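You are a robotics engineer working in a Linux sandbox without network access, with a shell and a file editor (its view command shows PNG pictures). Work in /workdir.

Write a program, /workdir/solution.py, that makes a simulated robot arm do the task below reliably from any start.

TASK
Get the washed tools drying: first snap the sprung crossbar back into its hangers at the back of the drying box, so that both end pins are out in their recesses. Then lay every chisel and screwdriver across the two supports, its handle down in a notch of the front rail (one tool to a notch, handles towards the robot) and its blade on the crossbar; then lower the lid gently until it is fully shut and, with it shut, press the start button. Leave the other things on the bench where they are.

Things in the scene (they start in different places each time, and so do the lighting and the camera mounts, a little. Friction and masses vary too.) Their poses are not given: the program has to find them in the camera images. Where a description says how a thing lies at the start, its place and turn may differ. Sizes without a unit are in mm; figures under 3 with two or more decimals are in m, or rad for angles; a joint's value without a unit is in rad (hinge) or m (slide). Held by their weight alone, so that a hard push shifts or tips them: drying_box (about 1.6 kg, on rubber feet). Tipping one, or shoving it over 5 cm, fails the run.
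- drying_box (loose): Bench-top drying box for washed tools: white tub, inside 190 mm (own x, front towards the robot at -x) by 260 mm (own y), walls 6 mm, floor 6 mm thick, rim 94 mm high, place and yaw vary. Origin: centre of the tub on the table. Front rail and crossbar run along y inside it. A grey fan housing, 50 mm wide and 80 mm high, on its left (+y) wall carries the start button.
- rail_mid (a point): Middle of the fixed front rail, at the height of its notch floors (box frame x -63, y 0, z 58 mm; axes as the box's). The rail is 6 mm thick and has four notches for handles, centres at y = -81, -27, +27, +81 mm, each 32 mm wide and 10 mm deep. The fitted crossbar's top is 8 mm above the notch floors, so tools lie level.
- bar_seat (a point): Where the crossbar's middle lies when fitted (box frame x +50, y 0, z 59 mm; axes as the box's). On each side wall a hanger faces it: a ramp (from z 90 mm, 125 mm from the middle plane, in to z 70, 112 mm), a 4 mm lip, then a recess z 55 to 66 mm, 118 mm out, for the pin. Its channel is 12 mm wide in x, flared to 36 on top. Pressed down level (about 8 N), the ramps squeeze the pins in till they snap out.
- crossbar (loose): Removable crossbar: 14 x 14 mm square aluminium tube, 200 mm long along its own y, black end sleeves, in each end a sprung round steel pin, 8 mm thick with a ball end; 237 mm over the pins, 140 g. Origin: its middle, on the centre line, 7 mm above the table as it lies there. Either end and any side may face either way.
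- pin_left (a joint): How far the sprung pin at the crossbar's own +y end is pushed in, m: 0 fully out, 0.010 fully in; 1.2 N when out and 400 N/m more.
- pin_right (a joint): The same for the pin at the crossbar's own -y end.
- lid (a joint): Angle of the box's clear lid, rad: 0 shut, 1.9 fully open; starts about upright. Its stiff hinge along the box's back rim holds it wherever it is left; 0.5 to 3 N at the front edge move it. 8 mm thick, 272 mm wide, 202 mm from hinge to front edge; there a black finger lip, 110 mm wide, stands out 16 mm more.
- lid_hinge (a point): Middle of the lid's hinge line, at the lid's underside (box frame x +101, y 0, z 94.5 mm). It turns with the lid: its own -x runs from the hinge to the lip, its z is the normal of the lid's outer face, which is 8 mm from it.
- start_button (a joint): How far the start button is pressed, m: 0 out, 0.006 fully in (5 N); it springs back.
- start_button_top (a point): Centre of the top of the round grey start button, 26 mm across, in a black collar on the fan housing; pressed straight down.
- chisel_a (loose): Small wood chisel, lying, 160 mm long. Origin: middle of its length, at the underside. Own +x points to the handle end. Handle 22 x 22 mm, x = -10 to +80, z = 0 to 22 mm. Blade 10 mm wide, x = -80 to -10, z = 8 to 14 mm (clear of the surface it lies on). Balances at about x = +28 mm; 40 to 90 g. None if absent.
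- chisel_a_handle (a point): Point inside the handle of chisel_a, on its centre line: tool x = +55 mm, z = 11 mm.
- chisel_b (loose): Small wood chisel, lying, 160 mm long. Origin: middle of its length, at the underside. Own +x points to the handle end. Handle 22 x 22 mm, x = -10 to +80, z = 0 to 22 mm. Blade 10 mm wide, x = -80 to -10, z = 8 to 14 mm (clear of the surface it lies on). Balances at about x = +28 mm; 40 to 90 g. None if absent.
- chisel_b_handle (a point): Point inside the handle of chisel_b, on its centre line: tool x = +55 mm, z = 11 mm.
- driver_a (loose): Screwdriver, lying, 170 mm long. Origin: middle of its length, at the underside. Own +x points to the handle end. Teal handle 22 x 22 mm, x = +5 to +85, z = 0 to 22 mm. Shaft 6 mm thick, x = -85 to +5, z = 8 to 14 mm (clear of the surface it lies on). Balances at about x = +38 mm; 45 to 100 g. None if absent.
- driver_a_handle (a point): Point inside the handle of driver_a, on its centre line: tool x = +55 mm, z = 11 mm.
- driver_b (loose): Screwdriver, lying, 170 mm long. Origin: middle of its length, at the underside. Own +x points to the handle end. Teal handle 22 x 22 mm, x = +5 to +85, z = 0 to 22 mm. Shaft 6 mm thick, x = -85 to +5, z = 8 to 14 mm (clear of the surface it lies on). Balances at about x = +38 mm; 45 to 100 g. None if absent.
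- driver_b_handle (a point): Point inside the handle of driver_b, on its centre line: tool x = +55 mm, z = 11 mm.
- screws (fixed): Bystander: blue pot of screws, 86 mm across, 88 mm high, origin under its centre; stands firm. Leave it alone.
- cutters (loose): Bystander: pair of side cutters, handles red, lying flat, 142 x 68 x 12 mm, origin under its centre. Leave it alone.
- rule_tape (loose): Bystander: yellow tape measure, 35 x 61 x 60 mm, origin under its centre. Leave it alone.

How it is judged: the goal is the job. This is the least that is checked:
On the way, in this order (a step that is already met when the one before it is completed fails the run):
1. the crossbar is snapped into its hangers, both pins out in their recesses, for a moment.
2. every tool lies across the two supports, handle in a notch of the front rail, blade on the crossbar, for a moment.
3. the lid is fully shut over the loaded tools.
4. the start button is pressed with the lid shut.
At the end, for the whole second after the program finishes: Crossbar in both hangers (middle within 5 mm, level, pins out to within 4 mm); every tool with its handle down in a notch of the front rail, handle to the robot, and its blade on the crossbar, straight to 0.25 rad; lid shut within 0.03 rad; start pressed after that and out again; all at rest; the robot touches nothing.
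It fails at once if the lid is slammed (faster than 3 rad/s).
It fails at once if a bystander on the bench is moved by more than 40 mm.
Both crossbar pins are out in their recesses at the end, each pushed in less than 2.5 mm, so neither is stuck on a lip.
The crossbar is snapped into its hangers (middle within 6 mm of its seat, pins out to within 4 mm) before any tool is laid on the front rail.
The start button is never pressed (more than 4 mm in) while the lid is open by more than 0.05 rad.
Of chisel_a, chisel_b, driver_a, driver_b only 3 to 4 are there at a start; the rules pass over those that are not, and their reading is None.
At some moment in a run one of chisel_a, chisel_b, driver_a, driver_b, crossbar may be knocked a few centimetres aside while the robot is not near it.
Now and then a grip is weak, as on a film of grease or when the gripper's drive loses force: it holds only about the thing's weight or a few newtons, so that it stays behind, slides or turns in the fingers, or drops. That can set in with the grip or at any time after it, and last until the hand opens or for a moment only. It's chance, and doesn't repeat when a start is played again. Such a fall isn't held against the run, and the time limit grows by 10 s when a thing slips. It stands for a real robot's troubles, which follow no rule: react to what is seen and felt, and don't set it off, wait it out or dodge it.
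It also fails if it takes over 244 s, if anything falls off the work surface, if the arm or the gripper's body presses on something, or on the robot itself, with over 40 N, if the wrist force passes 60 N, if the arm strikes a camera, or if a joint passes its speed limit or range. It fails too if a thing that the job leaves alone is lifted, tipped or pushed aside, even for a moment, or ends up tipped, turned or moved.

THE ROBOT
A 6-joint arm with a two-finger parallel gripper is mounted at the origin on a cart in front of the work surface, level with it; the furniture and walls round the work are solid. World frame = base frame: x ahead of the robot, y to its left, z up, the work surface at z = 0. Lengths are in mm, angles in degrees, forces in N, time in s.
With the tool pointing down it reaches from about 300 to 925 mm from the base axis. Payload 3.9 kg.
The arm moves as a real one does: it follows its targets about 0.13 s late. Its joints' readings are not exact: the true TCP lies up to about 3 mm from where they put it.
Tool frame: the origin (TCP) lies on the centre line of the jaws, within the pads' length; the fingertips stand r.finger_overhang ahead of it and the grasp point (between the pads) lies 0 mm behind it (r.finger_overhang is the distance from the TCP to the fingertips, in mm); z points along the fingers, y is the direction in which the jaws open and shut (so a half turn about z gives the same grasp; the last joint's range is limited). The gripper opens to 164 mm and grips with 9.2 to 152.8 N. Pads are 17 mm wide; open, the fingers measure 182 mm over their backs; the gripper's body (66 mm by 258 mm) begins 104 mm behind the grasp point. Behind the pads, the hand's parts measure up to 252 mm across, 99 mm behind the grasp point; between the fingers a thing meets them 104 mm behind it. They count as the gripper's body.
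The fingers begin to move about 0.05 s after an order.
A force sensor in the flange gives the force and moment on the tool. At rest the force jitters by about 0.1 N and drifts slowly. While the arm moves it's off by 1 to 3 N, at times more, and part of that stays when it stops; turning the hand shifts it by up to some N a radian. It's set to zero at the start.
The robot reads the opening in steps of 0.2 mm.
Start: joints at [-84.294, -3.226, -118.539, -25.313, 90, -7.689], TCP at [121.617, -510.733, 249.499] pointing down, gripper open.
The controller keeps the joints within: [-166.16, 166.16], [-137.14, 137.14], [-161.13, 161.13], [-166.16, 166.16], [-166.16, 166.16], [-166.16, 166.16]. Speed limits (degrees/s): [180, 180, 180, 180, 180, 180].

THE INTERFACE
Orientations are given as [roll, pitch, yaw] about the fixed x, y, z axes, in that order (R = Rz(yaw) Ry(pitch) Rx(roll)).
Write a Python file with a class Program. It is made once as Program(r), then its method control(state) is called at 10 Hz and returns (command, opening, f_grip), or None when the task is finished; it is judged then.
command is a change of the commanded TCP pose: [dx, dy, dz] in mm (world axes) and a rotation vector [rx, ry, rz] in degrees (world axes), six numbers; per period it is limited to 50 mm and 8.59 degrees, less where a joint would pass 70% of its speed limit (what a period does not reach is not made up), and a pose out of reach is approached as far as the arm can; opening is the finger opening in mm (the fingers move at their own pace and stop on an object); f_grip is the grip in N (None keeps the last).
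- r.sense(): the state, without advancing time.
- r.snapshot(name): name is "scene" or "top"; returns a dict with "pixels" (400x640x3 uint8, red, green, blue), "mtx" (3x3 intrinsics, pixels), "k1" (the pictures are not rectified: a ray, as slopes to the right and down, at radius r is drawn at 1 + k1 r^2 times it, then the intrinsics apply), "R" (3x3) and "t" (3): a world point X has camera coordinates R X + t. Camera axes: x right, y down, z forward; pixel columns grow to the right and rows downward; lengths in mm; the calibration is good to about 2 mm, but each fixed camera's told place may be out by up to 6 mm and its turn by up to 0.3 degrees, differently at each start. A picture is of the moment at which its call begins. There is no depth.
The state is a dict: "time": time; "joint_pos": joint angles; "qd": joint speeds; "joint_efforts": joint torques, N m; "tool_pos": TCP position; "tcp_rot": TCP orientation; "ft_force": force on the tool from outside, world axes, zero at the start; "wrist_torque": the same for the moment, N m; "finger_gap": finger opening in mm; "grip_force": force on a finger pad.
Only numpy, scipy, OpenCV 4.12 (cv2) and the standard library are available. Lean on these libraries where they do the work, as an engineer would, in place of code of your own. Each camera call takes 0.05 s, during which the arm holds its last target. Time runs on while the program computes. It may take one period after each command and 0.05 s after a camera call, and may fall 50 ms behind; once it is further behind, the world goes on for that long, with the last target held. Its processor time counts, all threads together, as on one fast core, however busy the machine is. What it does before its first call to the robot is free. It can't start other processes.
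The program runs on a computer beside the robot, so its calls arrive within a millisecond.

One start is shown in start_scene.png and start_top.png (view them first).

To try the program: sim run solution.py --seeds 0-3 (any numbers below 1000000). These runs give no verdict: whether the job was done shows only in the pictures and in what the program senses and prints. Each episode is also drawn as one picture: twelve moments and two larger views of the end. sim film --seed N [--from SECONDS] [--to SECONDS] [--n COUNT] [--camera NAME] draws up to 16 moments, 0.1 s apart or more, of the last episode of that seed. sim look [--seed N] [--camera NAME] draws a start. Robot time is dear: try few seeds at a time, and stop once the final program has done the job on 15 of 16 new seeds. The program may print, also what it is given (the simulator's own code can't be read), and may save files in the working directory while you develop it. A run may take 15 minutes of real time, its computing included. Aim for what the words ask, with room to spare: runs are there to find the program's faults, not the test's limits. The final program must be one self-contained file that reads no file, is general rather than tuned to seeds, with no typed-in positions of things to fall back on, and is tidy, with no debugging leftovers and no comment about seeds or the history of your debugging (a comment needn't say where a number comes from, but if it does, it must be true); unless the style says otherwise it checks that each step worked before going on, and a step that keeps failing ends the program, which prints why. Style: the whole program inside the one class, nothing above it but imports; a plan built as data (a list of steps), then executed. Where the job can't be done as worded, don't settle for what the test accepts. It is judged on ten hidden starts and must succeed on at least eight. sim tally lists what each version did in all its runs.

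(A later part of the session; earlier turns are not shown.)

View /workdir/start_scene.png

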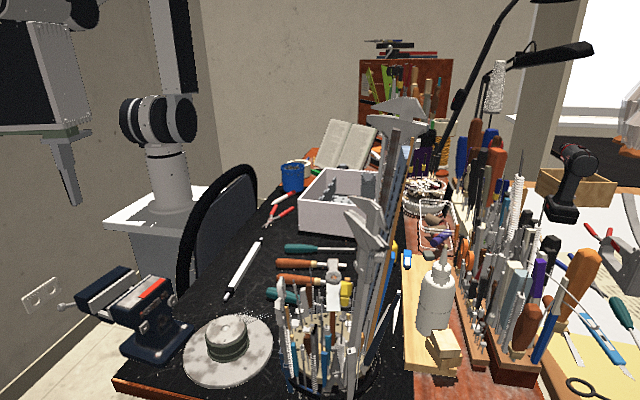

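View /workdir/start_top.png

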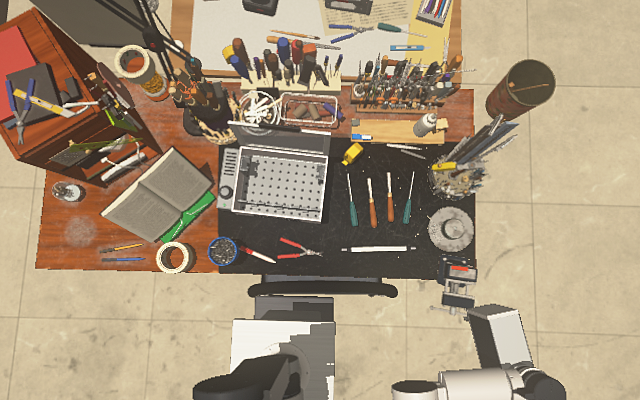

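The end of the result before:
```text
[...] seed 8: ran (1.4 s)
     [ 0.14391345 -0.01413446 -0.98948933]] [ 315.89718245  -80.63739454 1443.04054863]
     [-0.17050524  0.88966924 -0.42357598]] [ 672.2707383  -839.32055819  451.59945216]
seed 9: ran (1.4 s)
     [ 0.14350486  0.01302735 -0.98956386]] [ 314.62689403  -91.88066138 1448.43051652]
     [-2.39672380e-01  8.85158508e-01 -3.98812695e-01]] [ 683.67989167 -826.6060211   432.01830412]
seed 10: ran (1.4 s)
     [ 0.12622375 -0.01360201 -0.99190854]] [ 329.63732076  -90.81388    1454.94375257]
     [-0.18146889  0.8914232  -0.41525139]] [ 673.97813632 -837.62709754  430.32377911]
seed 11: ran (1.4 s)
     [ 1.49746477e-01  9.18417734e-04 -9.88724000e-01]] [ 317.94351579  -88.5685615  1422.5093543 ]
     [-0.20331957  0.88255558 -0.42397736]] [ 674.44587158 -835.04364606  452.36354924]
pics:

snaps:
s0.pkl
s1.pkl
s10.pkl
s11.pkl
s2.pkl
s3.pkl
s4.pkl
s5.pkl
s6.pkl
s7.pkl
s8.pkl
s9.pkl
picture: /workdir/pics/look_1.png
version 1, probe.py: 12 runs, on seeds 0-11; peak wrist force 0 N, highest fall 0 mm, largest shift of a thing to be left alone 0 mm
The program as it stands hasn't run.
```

```bash
cd /workdir; cat > viz.py <<'E'
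import numpy as np, pickle, cv2
def load(i): return pickle.load(open(f'snaps/s{i}.pkl','rb'))
def proj(c,X):
    X=np.asarray(X,float); p=X@np.array(c['R']).T+c['t']; u=p[...,:2]/p[...,2:]
    u=u*(1+c['k1']*(u**2).sum(-1,keepdims=True)); K=np.array(c['mtx'])
    return u*[K[0,0],K[1,1]]+K[:2,2]
def ortho(c,z,x0=250,x1=850,y0=-520,y1=300,s=1.):
    xs=np.arange(x1,x0,-s); ys=np.arange(y1,y0,-s)
    X,Y=np.meshgrid(xs,ys,indexing='ij')
    u=proj(c,np.stack([X,Y,np.full_like(X,z)],-1)).astype('f4')
    return cv2.remap(c['pixels'],u[...,0],u[...,1],cv2.INTER_CUBIC)
def save(n,im): cv2.imwrite(n,im[...,::-1])
if __name__=='__main__':
    for k in range(3):
        im=[ortho(load(i)['top'],10) for i in range(4*k,4*k+4)]
        save(f'o{k}.png',np.vstack([np.hstack(im[:2]),np.hstack(im[2:])]))
    im=[cv2.resize(load(i)['scene']['pixels'][130:330,190:430],None,fx=2,fy=2,interpolation=cv2.INTER_CUBIC) for i in range(12)]
    save('sc.png',np.vstack([np.hstack(im[k:k+4]) for k in(0,4,8)]))
E
python3 viz.py
```

View /workdir/o0.png

View /workdir/o1.png

View /workdir/o2.png

View /workdir/sc.png

View /workdir/pics/look_1.png

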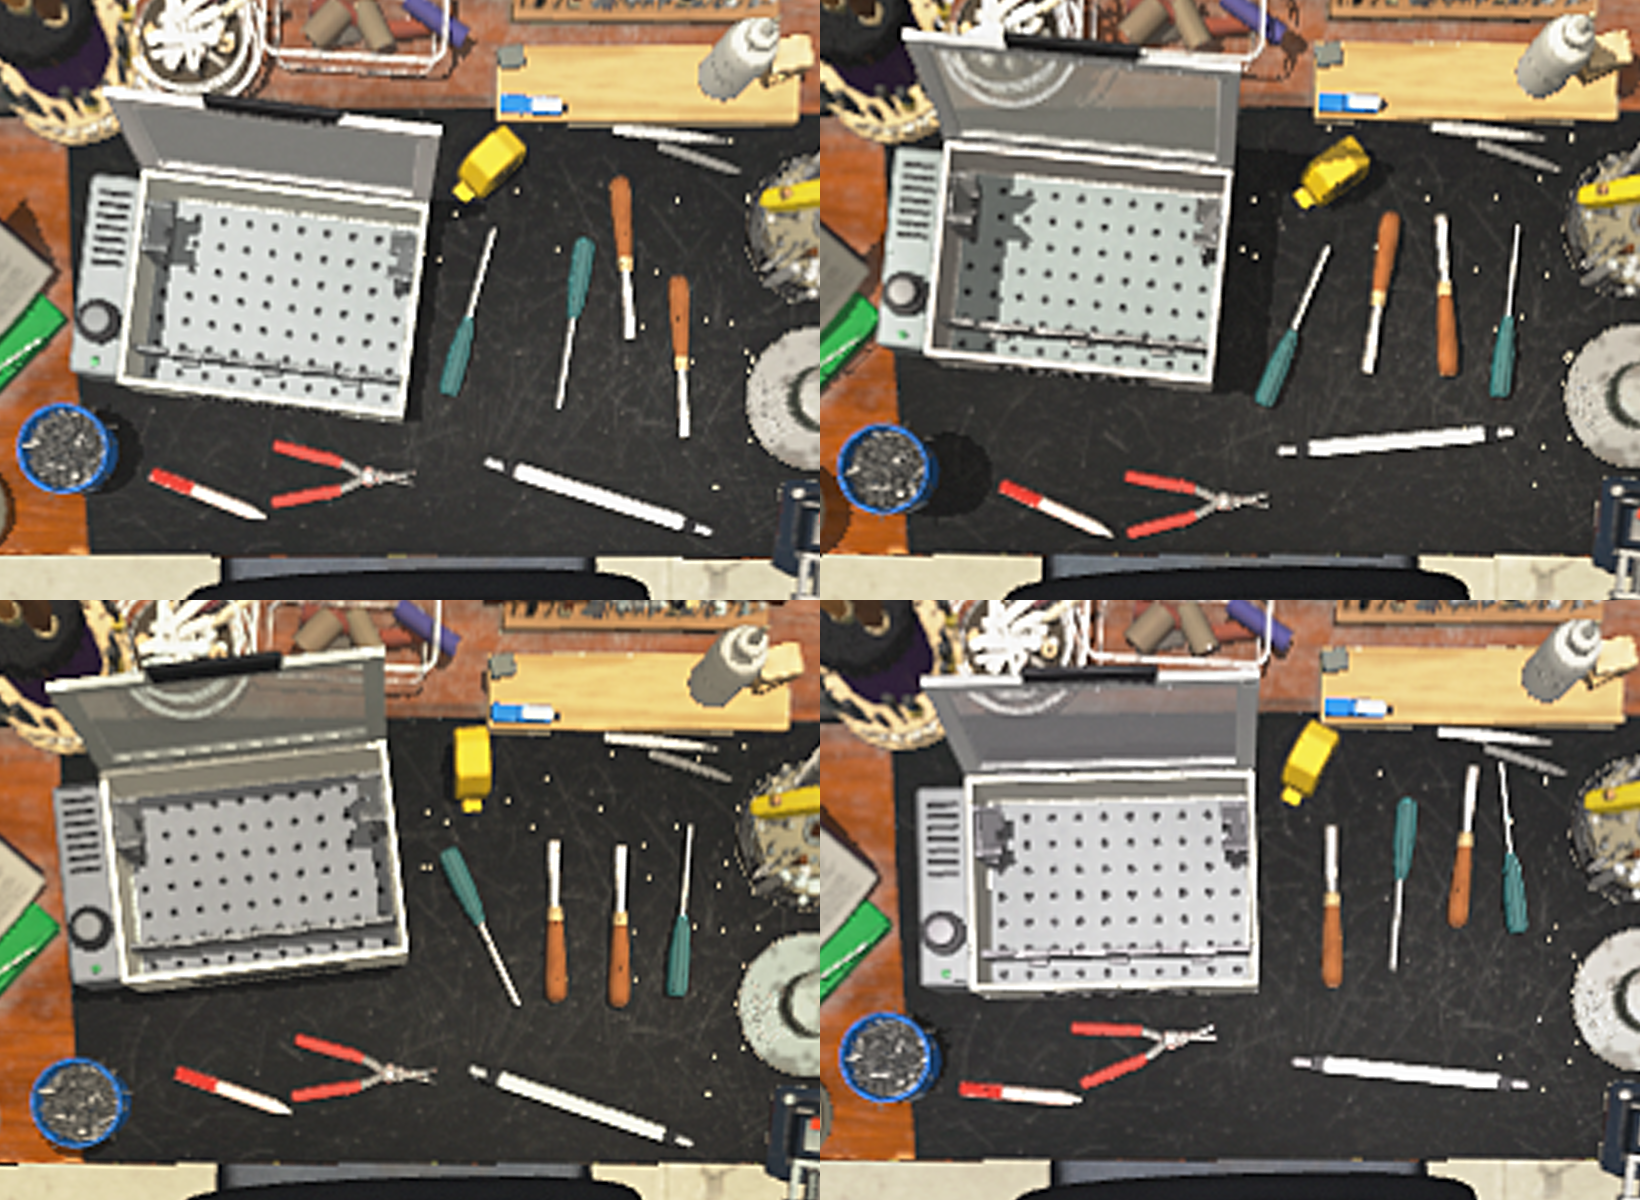

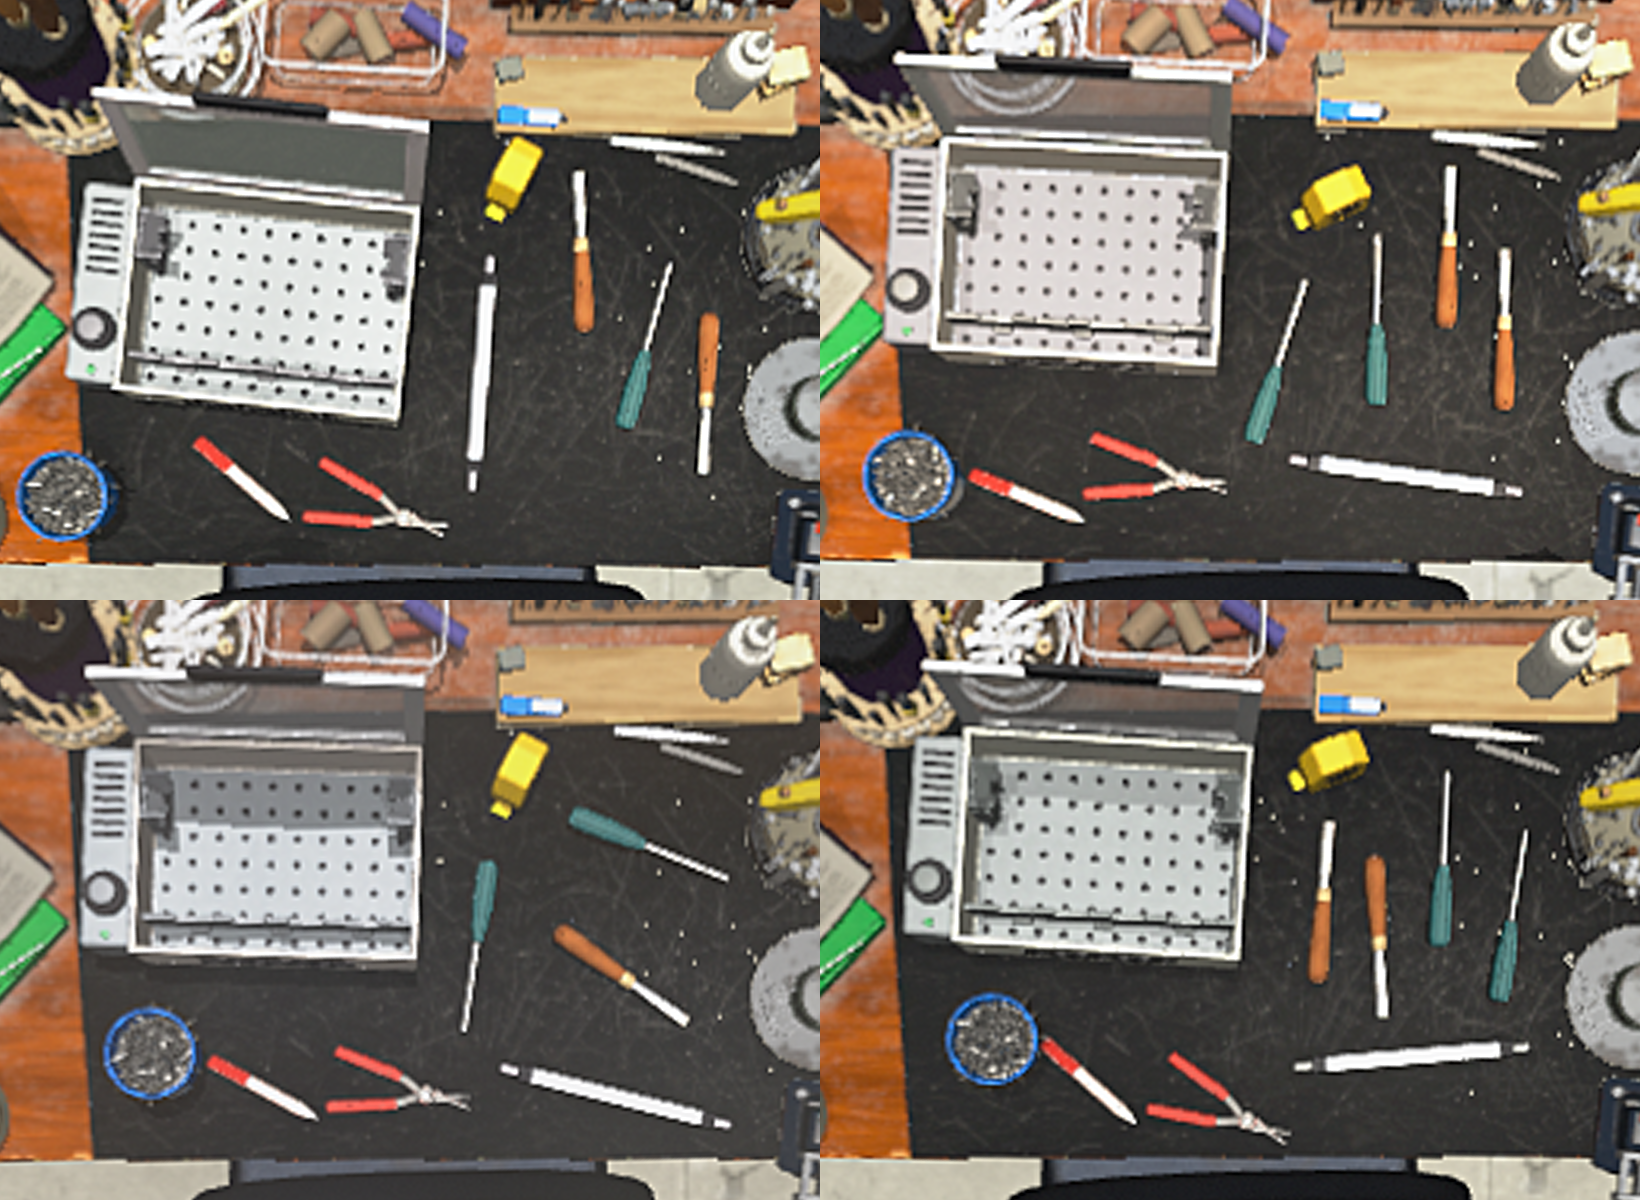

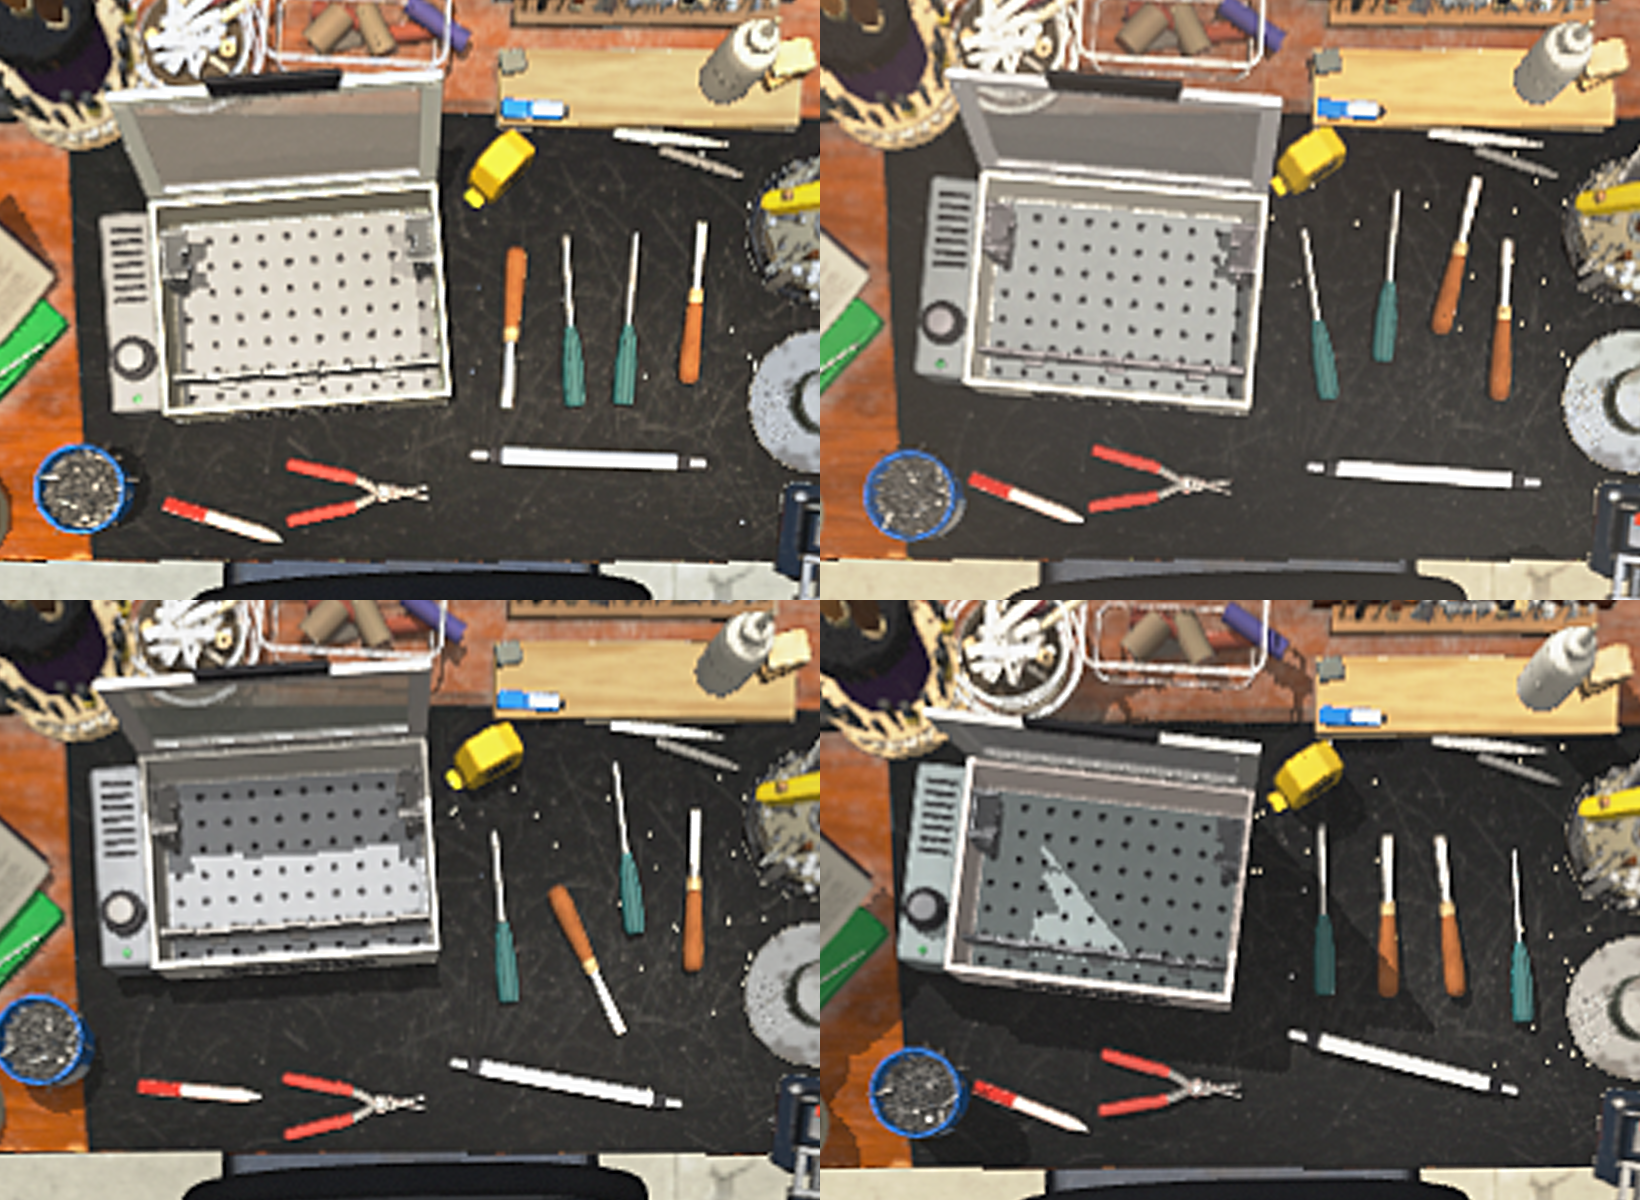

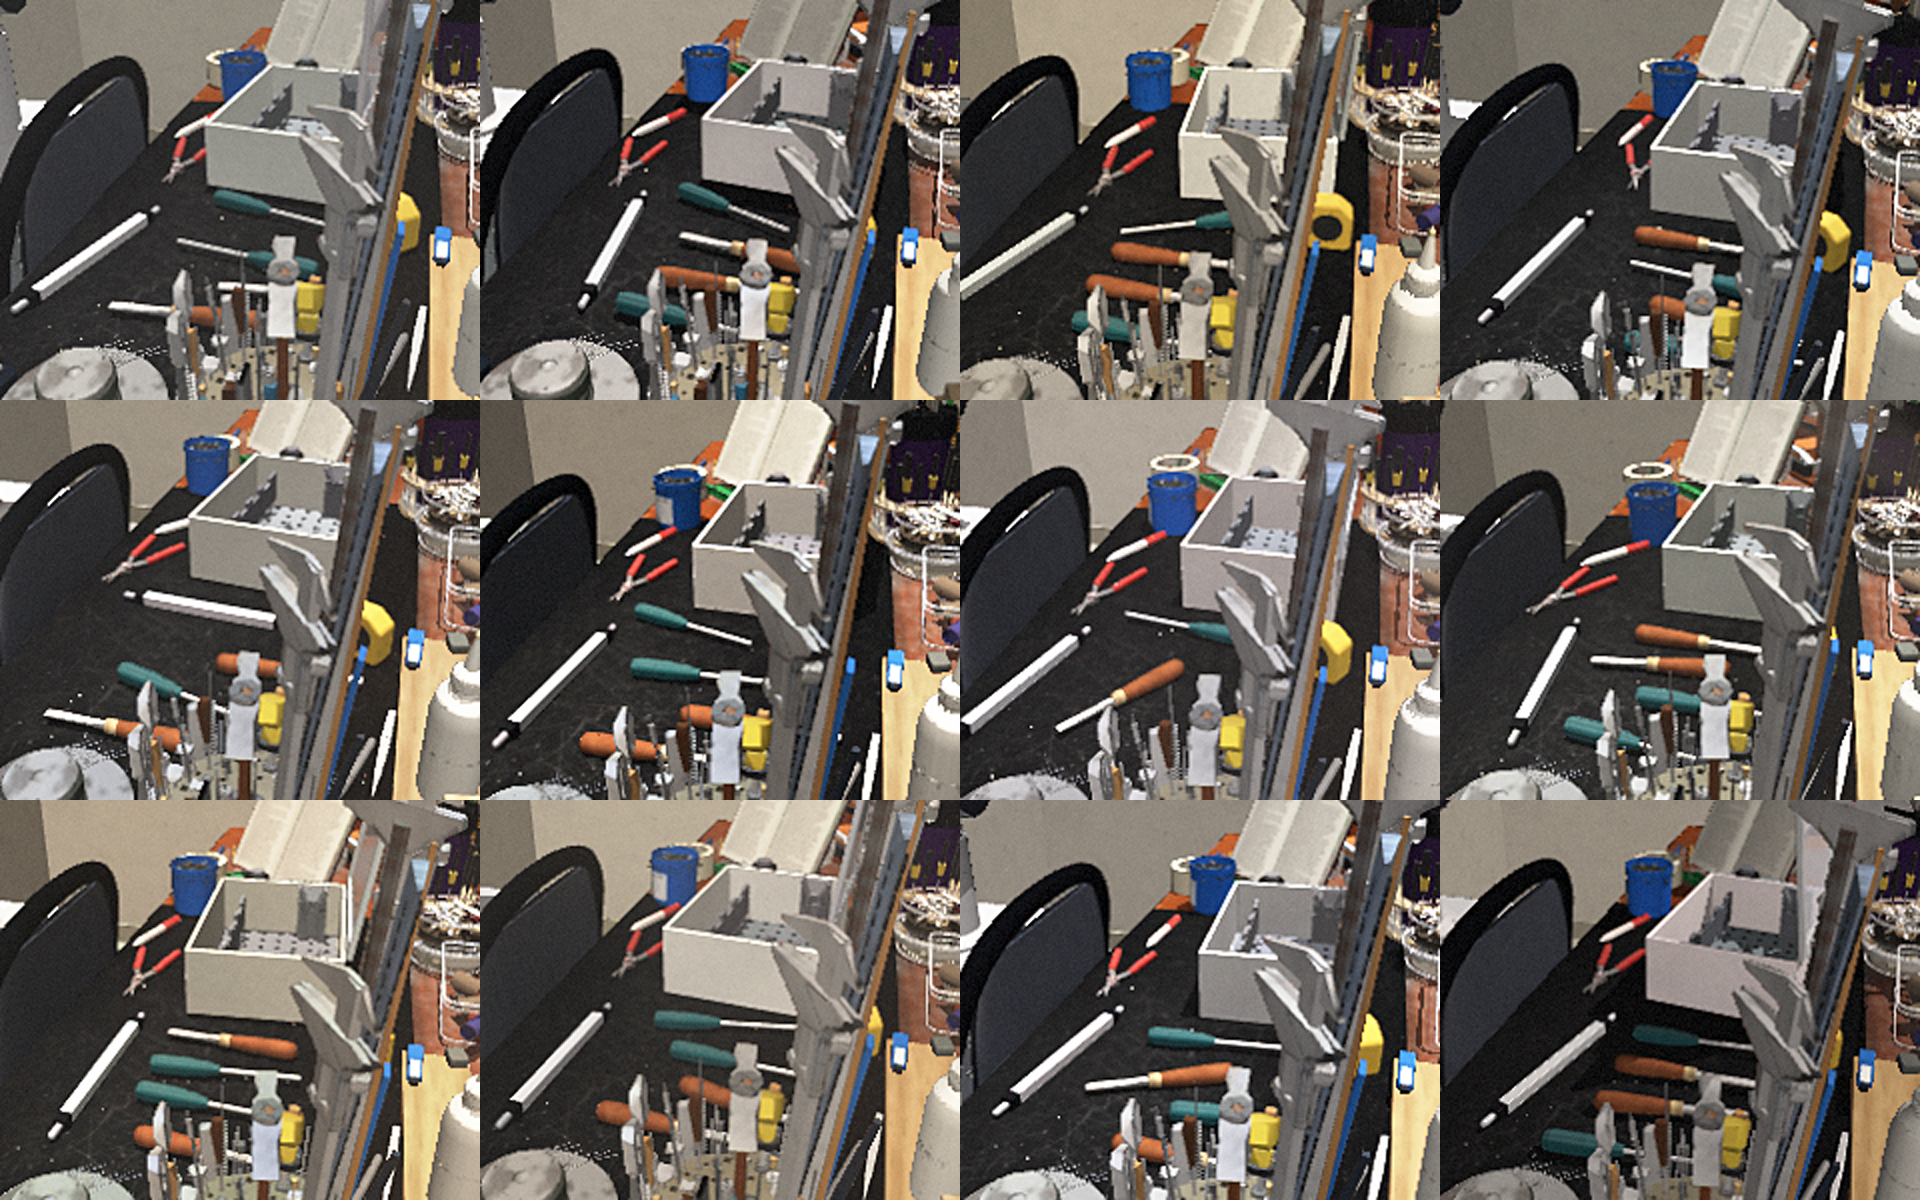

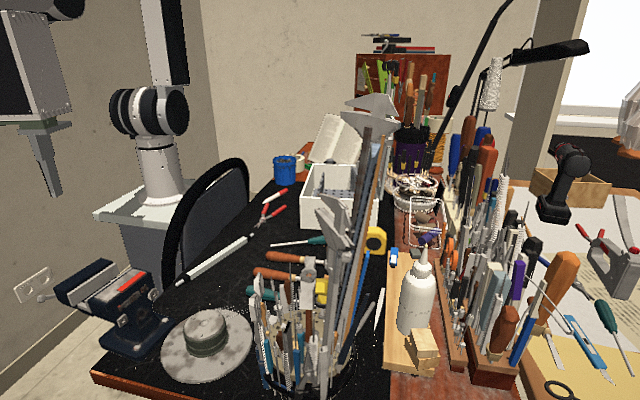

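```bash
cd /workdir; sim look --seed 1 --camera foo; python3 -c "
from viz import *
c=load(0)
a=cv2.resize(c['top']['pixels'][50:330,380:580],None,fx=4,fy=4,interpolation=cv2.INTER_CUBIC)
b=cv2.resize(c['scene']['pixels'][0:400,0:460],None,fx=2.8,fy=2.8,interpolation=cv2.INTER_CUBIC)
save('z.png',np.hstack([a,b]))
im=[ortho(load(i)['top'],6,400,750,-150,230,.4) for i in (0,5)]
save('b.png',np.hstack(im))
"
```

View /workdir/z.png

View /workdir/b.png

```text
refused: cameras: scene, top
```

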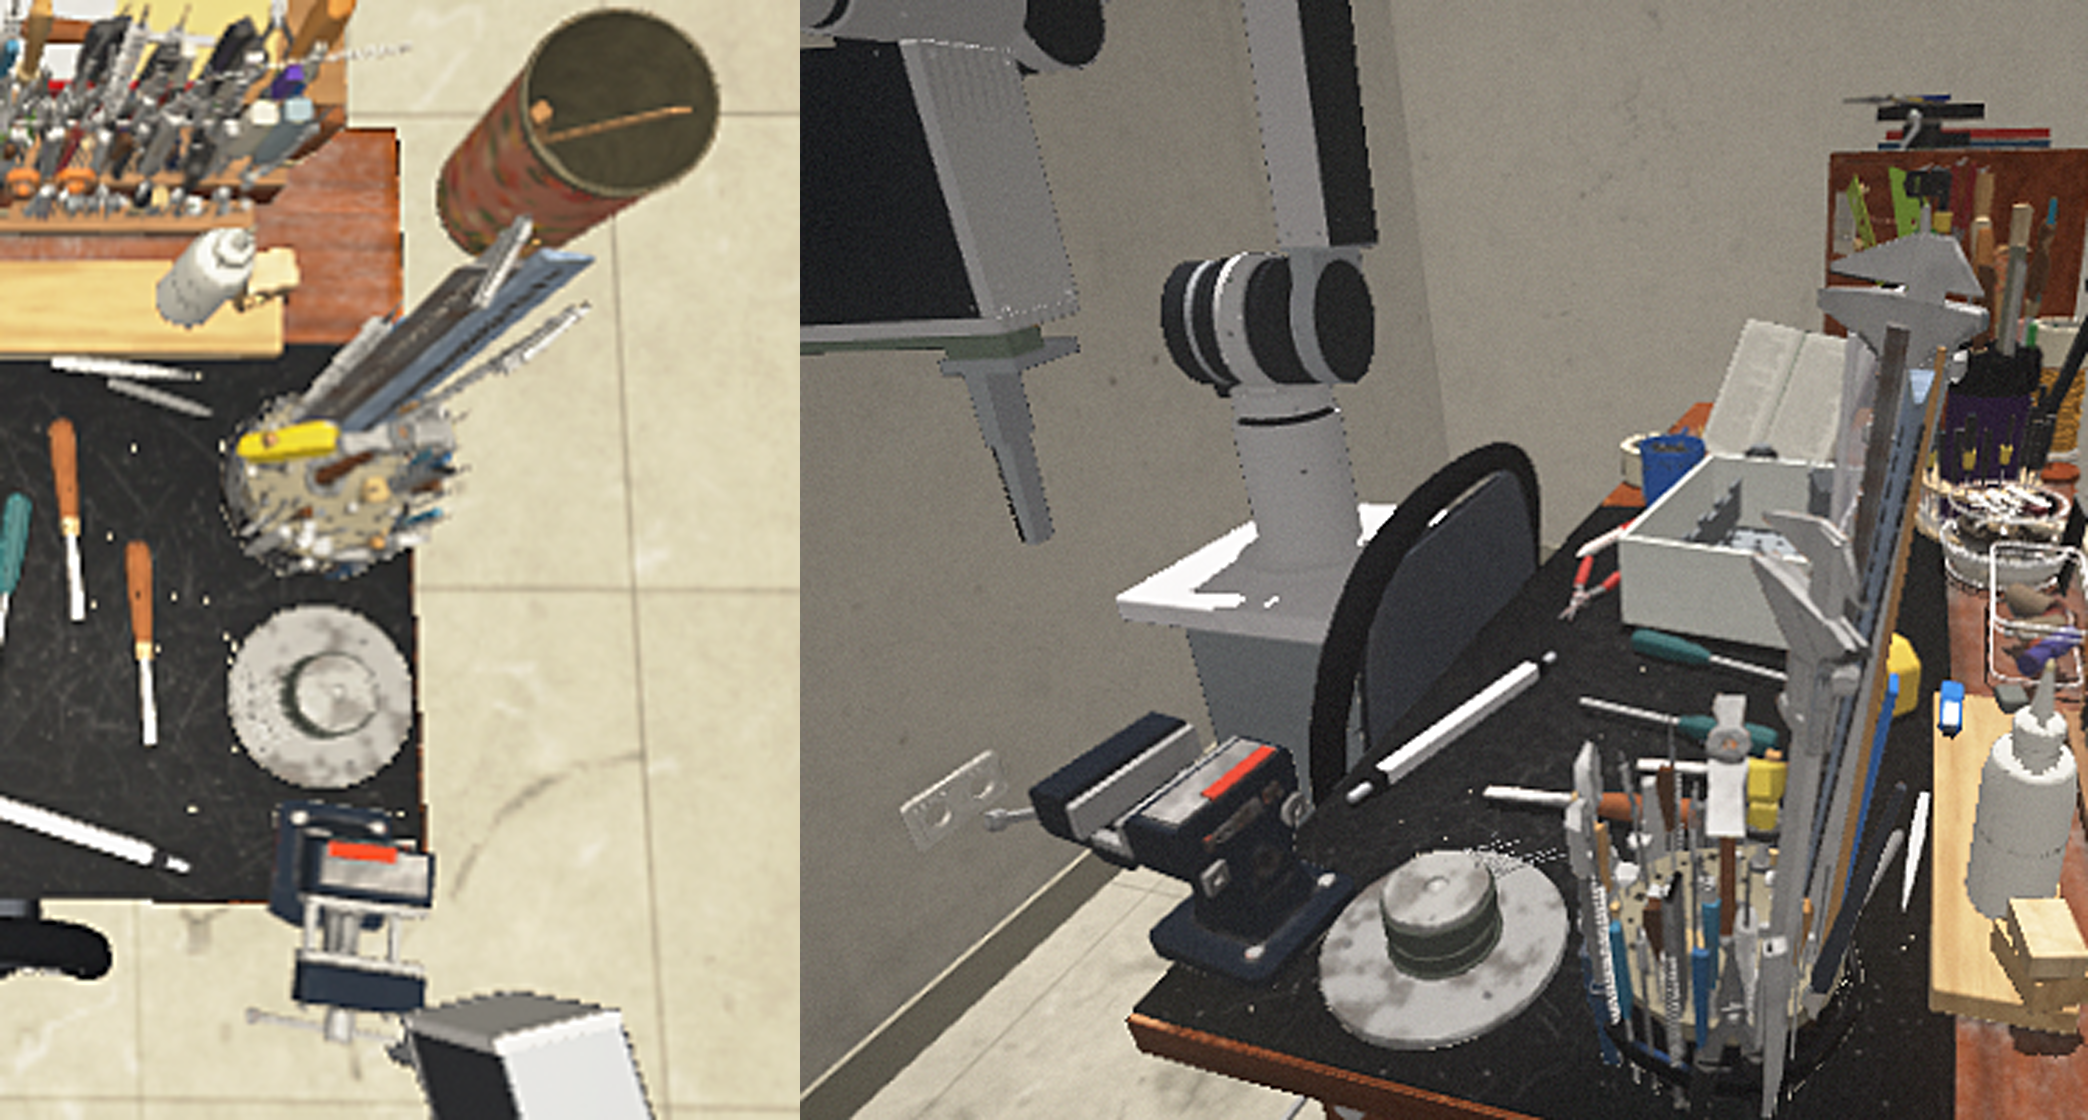

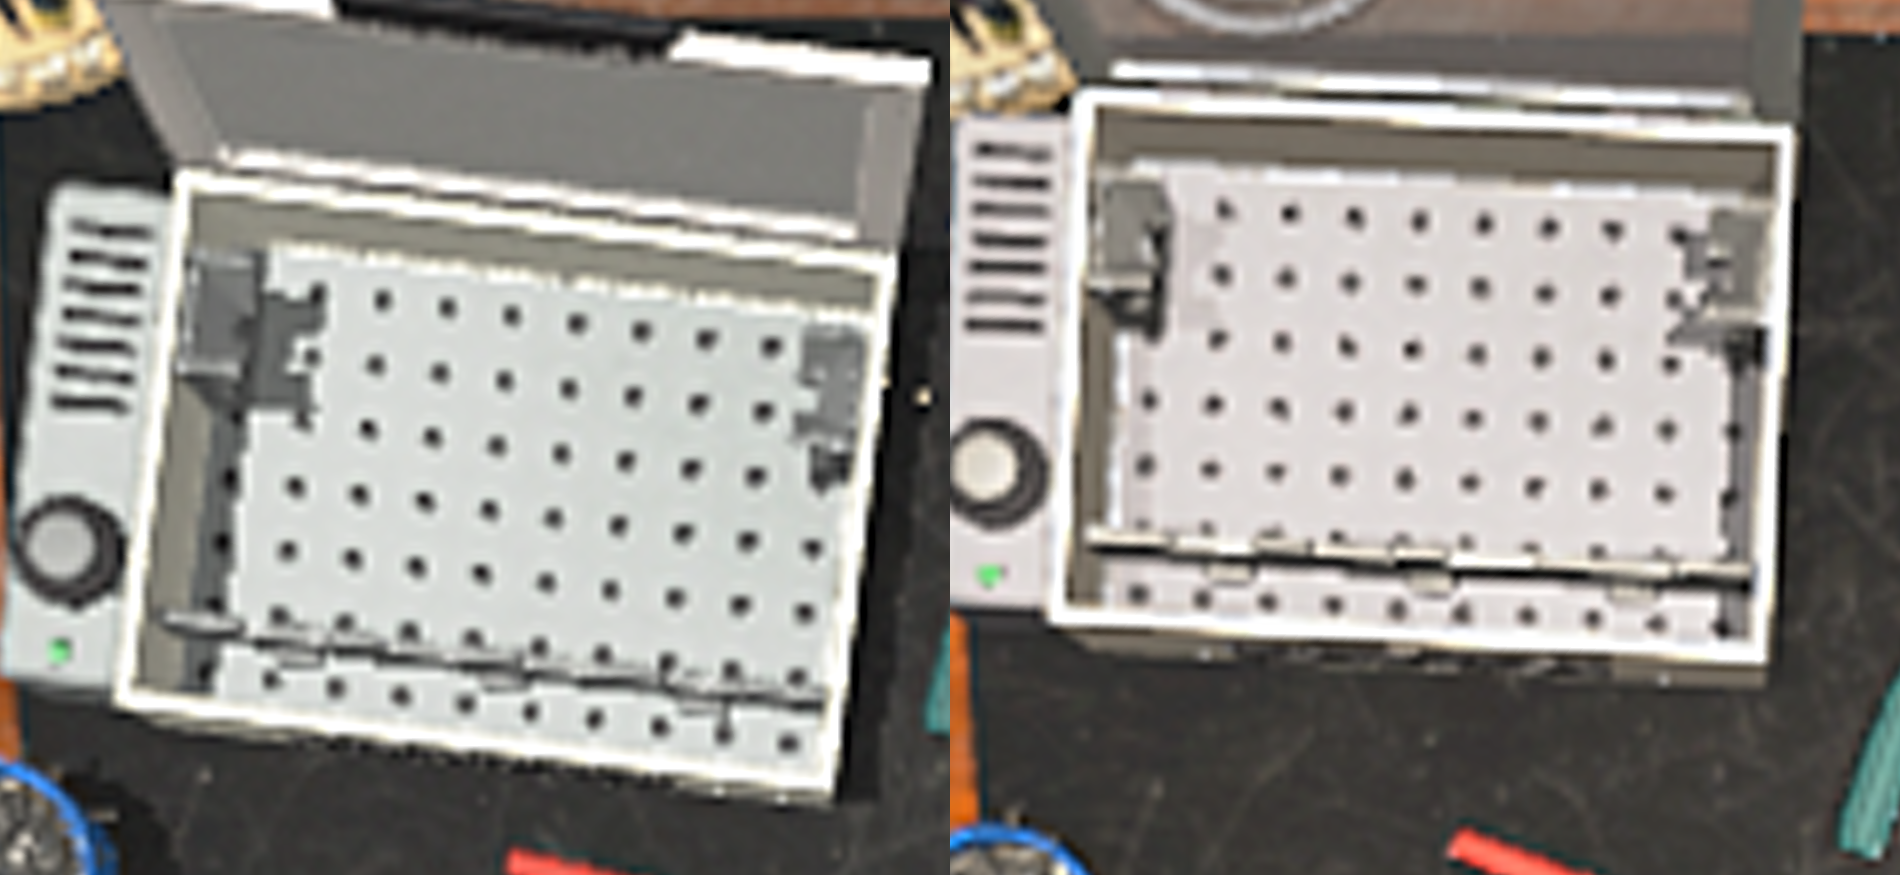

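```bash
cd /workdir; cat > p1.py <<'E'
from viz import *
import time
from scipy import optimize, ndimage
def rot(a): c,s=np.cos(a),np.sin(a); return np.array([[c,-s],[s,c]])
def sample(c,img,X):
    u=proj(c,X); return ndimage.map_coordinates(img,[u[...,1],u[...,0]],order=1,mode='nearest')
def box(c):
    g=c['pixels'].min(2).astype('f4')
    ridge=cv2.morphologyEx(g,cv2.MORPH_TOPHAT,np.ones((5,5)))
    ridge=np.minimum(ridge,80)
    s=3.
    xs=np.arange(300,850,s); ys=np.arange(-300,350,s)
    X,Y=np.meshgrid(xs,ys,indexing='ij')
    o=sample(c,ridge,np.stack([X,Y,0*X+94],-1))
    best=(-9,)
    n=56
    k=np.arange(-n,n+1)*s; P=np.stack(np.meshgrid(k,k,indexing='ij'),-1)
    for a in np.radians(np.arange(-30,31,1.5)):
        q=np.abs(P@rot(a)); d=np.maximum(q[...,0]-98,q[...,1]-133)
        T=(np.exp(-(d/4)**2)-.4*np.exp(-(d/10)**2)).astype('f4'); T/=T[T>0].sum()
        m=cv2.matchTemplate(o,T,cv2.TM_CCORR); _,v,_,l=cv2.minMaxLoc(m)
        if v>best[0]: best=(v,xs[l[1]+n],ys[l[0]+n],a)
    t=np.linspace(-1,1,80)
    L=np.vstack([np.c_[0*t+sx*98,t*130] for sx in(-1,1)]+[np.c_[t*95,0*t+sy*133] for sy in(-1,1)])
    gs=cv2.GaussianBlur(g,(0,0),.6)
    def f(p):
        W=L@rot(p[2]/100).T+p[:2]; return -sample(c,gs,np.c_[W,np.full(len(W),94)]).mean()
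    p0=np.array([best[1],best[2],best[3]*100])
    r=optimize.minimize(f,p0,method='Nelder-Mead',options=dict(initial_simplex=p0+np.vstack([np.zeros(3),np.eye(3)*1.5]),xatol=.05,fatol=.01))
    return best,np.array([*r.x[:2],r.x[2]/100])
def boxview(c,p,z,s=.5,xr=(-130,130),yr=(-160,210)):
    X,Y=np.meshgrid(np.arange(xr[1],xr[0],-s),np.arange(yr[1],yr[0],-s),indexing='ij')
    W=np.stack([X,Y],-1)@rot(p[2]).T+p[:2]
    u=proj(c,np.dstack([W,0*X+z])).astype('f4')
    return cv2.remap(c['pixels'],u[...,0],u[...,1],cv2.INTER_CUBIC)
if __name__=='__main__':
    A=[];B=[];C=[]
    for i in range(12):
        c=load(i)['top']; t=time.time(); b,p=box(c); 
        # dots
        v=boxview(c,p,6).min(2).astype('f4'); v=v/cv2.medianBlur(v.astype('u1'),31)
        def f(q):
            G=np.array([(x*26,y*26+13) for x in(-1,0,1,2,3) for y in range(-4,4)],float)@rot(q[2]/100).T+q[:2]
            return ndimage.map_coordinates(cv2.GaussianBlur(v,(0,0),4),[(130-G[:,0])*2,(210-G[:,1])*2],order=1).mean()
        r=optimize.minimize(f,[0,0,0],method='Nelder-Mead',options=dict(initial_simplex=np.vstack([np.zeros(3),np.eye(3)*2])))
        print(i,np.round(b,2),p.round(3),r.x.round(2),round(r.fun,2))
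        A.append(boxview(c,p,6));B.append(boxview(c,p,88));C.append(boxview(c,p,94))
    save('b.png',np.hstack([np.mean(A,0),np.mean(B,0)]).astype('u1'))
    def ray(c,u):
        K=np.array(c['mtx']); d=(np.array(u)-K[:2,2])/K[0,0]; e=d
        for _ in range(5): e=d/(1+c['k1']*e@e)
        R=np.array(c['R']); v=R.T@[*e,1]; return -R.T@c['t'],v/np.linalg.norm(v)
    d=load(0)
    for n,a,b in[('hammer head',(405,435),(1728,735)),('yellow tip',(245,445),(1765,765)),('caliper top',(525,220),(1940,238)),('blue top',(565,258),(1915,375)),('small caliper',(585,305),(1775,515)),('vise',(362,852),(1238,772)),('bottle',(235,240),(2055,660)),('chair',(100,955),(1318,790))]:
        o1,v1=ray(d['top'],(a[0]/4+380,a[1]/4+50)); o2,v2=ray(d['scene'],((b[0]-800)/2.8,b[1]/2.8))
        t=np.linalg.lstsq(np.c_[v1,-v2],o2-o1,rcond=None)[0]; print(n,(o1+v1*t[0]).round(),(o2+v2*t[1]).round())
E
python3 p1.py
```

View /workdir/b.png

```text
0 [ 4.102e+01  5.430e+02  2.100e+01 -1.300e-01] [ 5.4445e+02  2.2195e+01 -1.2000e-01] [ 0.5 -0.5  0. ] 0.48
1 [ 4.99e+01  5.73e+02  3.60e+01 -1.00e-01] [ 5.73227e+02  3.49530e+01 -9.90000e-02] [ 0.5 -0.5  0. ] 0.49
2 [4.723e+01 5.730e+02 3.900e+01 1.000e-01] [5.73806e+02 3.88090e+01 1.08000e-01] [ 0.5  0.5 -0. ] 0.48
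3 [4.117e+01 5.580e+02 3.000e+00 3.000e-02] [5.56699e+02 2.74600e+00 2.40000e-02] [ 0.06 -0.62 -0.48] 0.51
4 [ 4.146e+01  5.400e+02  2.700e+01 -1.000e-01] [ 5.39652e+02  2.75010e+01 -1.06000e-01] [-0.  -0.5 -0. ] 0.42
5 [ 4.199e+01  5.820e+02  3.300e+01 -5.000e-02] [ 5.8324e+02  3.4169e+01 -5.4000e-02] [ 0.18 -0.4  -0.2 ] 0.53
6 [ 4.101e+01  5.850e+02  1.800e+01 -3.000e-02] [ 5.85702e+02  1.76640e+01 -2.40000e-02] [ 0.5 -0.5 -0. ] 0.55
7 [ 4.636e+01  5.910e+02  1.200e+01 -5.000e-02] [ 5.91405e+02  1.28630e+01 -6.40000e-02] [1. 0. 0.] 0.47
8 [ 4.029e+01  5.370e+02 -3.000e+00  8.000e-02] [ 5.38271e+02 -4.07900e+00  6.90000e-02] [ 0.21 -0.25 -0.32] 0.52
9 [ 4.968e+01  5.460e+02  0.000e+00 -8.000e-02] [ 5.47446e+02 -7.14000e-01 -8.60000e-02] [ 0.5  0.5 -0. ] 0.52
10 [3.893e+01 5.820e+02 6.000e+00 8.000e-02] [5.81356e+02 5.41700e+00 6.50000e-02] [ 0.5 -0.  -0. ] 0.49
11 [ 4.993e+01  5.550e+02  1.500e+01 -1.000e-01] [ 5.55689e+02  1.48750e+01 -1.14000e-01] [ 0.  -0.5 -0. ] 0.46
hammer head [ 619. -527.  193.] [ 619. -527.  193.]
yellow tip [ 629. -439.  114.] [ 623. -440.  113.]
caliper top [ 699. -524.  406.] [ 694. -524.  405.]
blue top [ 689. -564.  366.] [ 689. -564.  366.]
small caliper [ 670. -591.  332.] [ 649. -595.  328.]
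vise [ 330. -512.  115.] [ 328. -514.  115.]
bottle [ 763. -417.  182.] [ 773. -417.  185.]
chair [ 247. -351.  -36.] [ 240. -356.  -35.]
```

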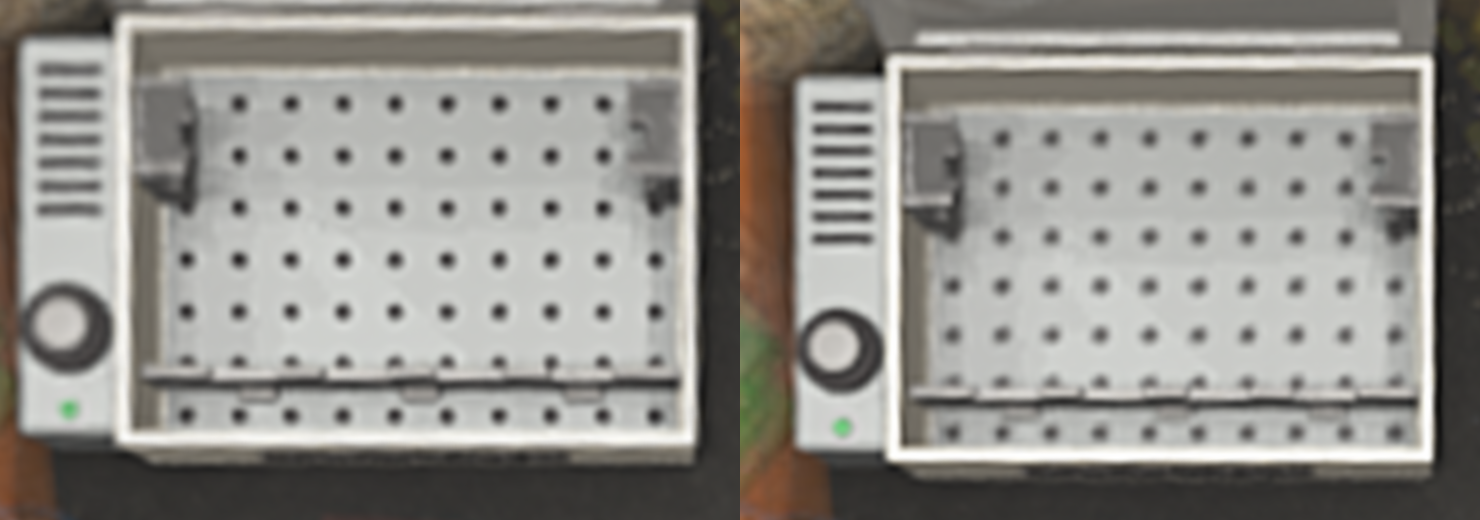

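```bash
cd /workdir; mkdir -p looks; time (for i in $(seq 100 159); do sim look --seed $i --camera top >/dev/null; mv pics/look_$i*.png looks/$i.png; done); python3 -c "
import cv2;print(cv2.imread('looks/100.png').shape)"; sim tally
```

```text
version 1, probe.py: 12 runs, on seeds 0-11; peak wrist force 0 N, highest fall 0 mm, largest shift of a thing to be left alone 0 mm
The program as it stands hasn't run.
mv: cannot stat 'pics/look_100*.png': No such file or directory
mv: cannot stat 'pics/look_101*.png': No such file or directory
mv: cannot stat 'pics/look_102*.png': No such file or directory
mv: cannot stat 'pics/look_103*.png': No such file or directory
mv: cannot stat 'pics/look_104*.png': No such file or directory
mv: cannot stat 'pics/look_105*.png': No such file or directory
mv: cannot stat 'pics/look_106*.png': No such file or directory
mv: cannot stat 'pics/look_107*.png': No such file or directory
mv: cannot stat 'pics/look_108*.png': No such file or directory
mv: cannot stat 'pics/look_109*.png': No such file or directory
mv: cannot stat 'pics/look_110*.png': No such file or directory
mv: cannot stat 'pics/look_111*.png': No such file or directory
mv: cannot stat 'pics/look_112*.png': No such file or directory
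mv: cannot stat 'pics/look_113*.png': No such file or directory
mv: cannot stat 'pics/look_114*.png': No such file or directory
mv: cannot stat 'pics/look_115*.png': No such file or directory
mv: cannot stat 'pics/look_116*.png': No such file or directory
mv: cannot stat 'pics/look_117*.png': No such file or directory
mv: cannot stat 'pics/look_118*.png': No such file or directory
mv: cannot stat 'pics/look_119*.png': No such file or directory
mv: cannot stat 'pics/look_120*.png': No such file or directory
mv: cannot stat 'pics/look_121*.png': No such file or directory
mv: cannot stat 'pics/look_122*.png': No such file or directory
mv: cannot stat 'pics/look_123*.png': No such file or directory
mv: cannot stat 'pics/look_124*.png': No such file or directory
mv: cannot stat 'pics/look_125*.png': No such file or directory
mv: cannot stat 'pics/look_126*.png': No such file or directory
mv: cannot stat 'pics/look_127*.png': No such file or directory
mv: cannot stat 'pics/look_128*.png': No such file or directory
mv: cannot stat 'pics/look_129*.png': No such file or directory
mv: cannot stat 'pics/look_130*.png': No such file or directory
mv: cannot stat 'pics/look_131*.png': No such file or directory
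mv: cannot stat 'pics/look_132*.png': No such file or directory
mv: cannot stat 'pics/look_133*.png': No such file or directory
mv: cannot stat 'pics/look_134*.png': No such file or directory
mv: cannot stat 'pics/look_135*.png': No such file or directory
mv: cannot stat 'pics/look_136*.png': No such file or directory
mv: cannot stat 'pics/look_137*.png': No such file or directory
mv: cannot stat 'pics/look_138*.png': No such file or directory
mv: cannot stat 'pics/look_139*.png': No such file or directory
mv: cannot stat 'pics/look_140*.png': No such file or directory
mv: cannot stat 'pics/look_141*.png': No such file or directory
mv: cannot stat 'pics/look_142*.png': No such file or directory
mv: cannot stat 'pics/look_143*.png': No such file or directory
mv: cannot stat 'pics/look_144*.png': No such file or directory
mv: cannot stat 'pics/look_145*.png': No such file or directory
mv: cannot stat 'pics/look_146*.png': No such file or directory
mv: cannot stat 'pics/look_147*.png': No such file or directory
mv: cannot stat 'pics/look_148*.png': No such file or directory
mv: cannot stat 'pics/look_149*.png': No such file or directory
mv: cannot stat 'pics/look_150*.png': No such file or directory
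mv: cannot stat 'pics/look_151*.png': No such file or directory
mv: cannot stat 'pics/look_152*.png': No such file or directory
mv: cannot stat 'pics/look_153*.png': No such file or directory
mv: cannot stat 'pics/look_154*.png': No such file or directory
mv: cannot stat 'pics/look_155*.png': No such file or directory
mv: cannot stat 'pics/look_156*.png': No such file or directory
mv: cannot stat 'pics/look_157*.png': No such file or directory
mv: cannot stat 'pics/look_158*.png': No such file or directory
mv: cannot stat 'pics/look_159*.png': No such file or directory

real	2m19.828s
user	0m1.399s
sys	0m0.378s
[ WARN:0@0.007] global loadsave.cpp:275 findDecoder imread_('looks/100.png'): can't open/read file: check file path/integrity
Traceback (most recent call last):
  File "<string>", line 2, in <module>
    import cv2;print(cv2.imread('looks/100.png').shape)
                     ^^^^^^^^^^^^^^^^^^^^^^^^^^^^^^^^^
AttributeError: 'NoneType' object has no attribute 'shape'
```

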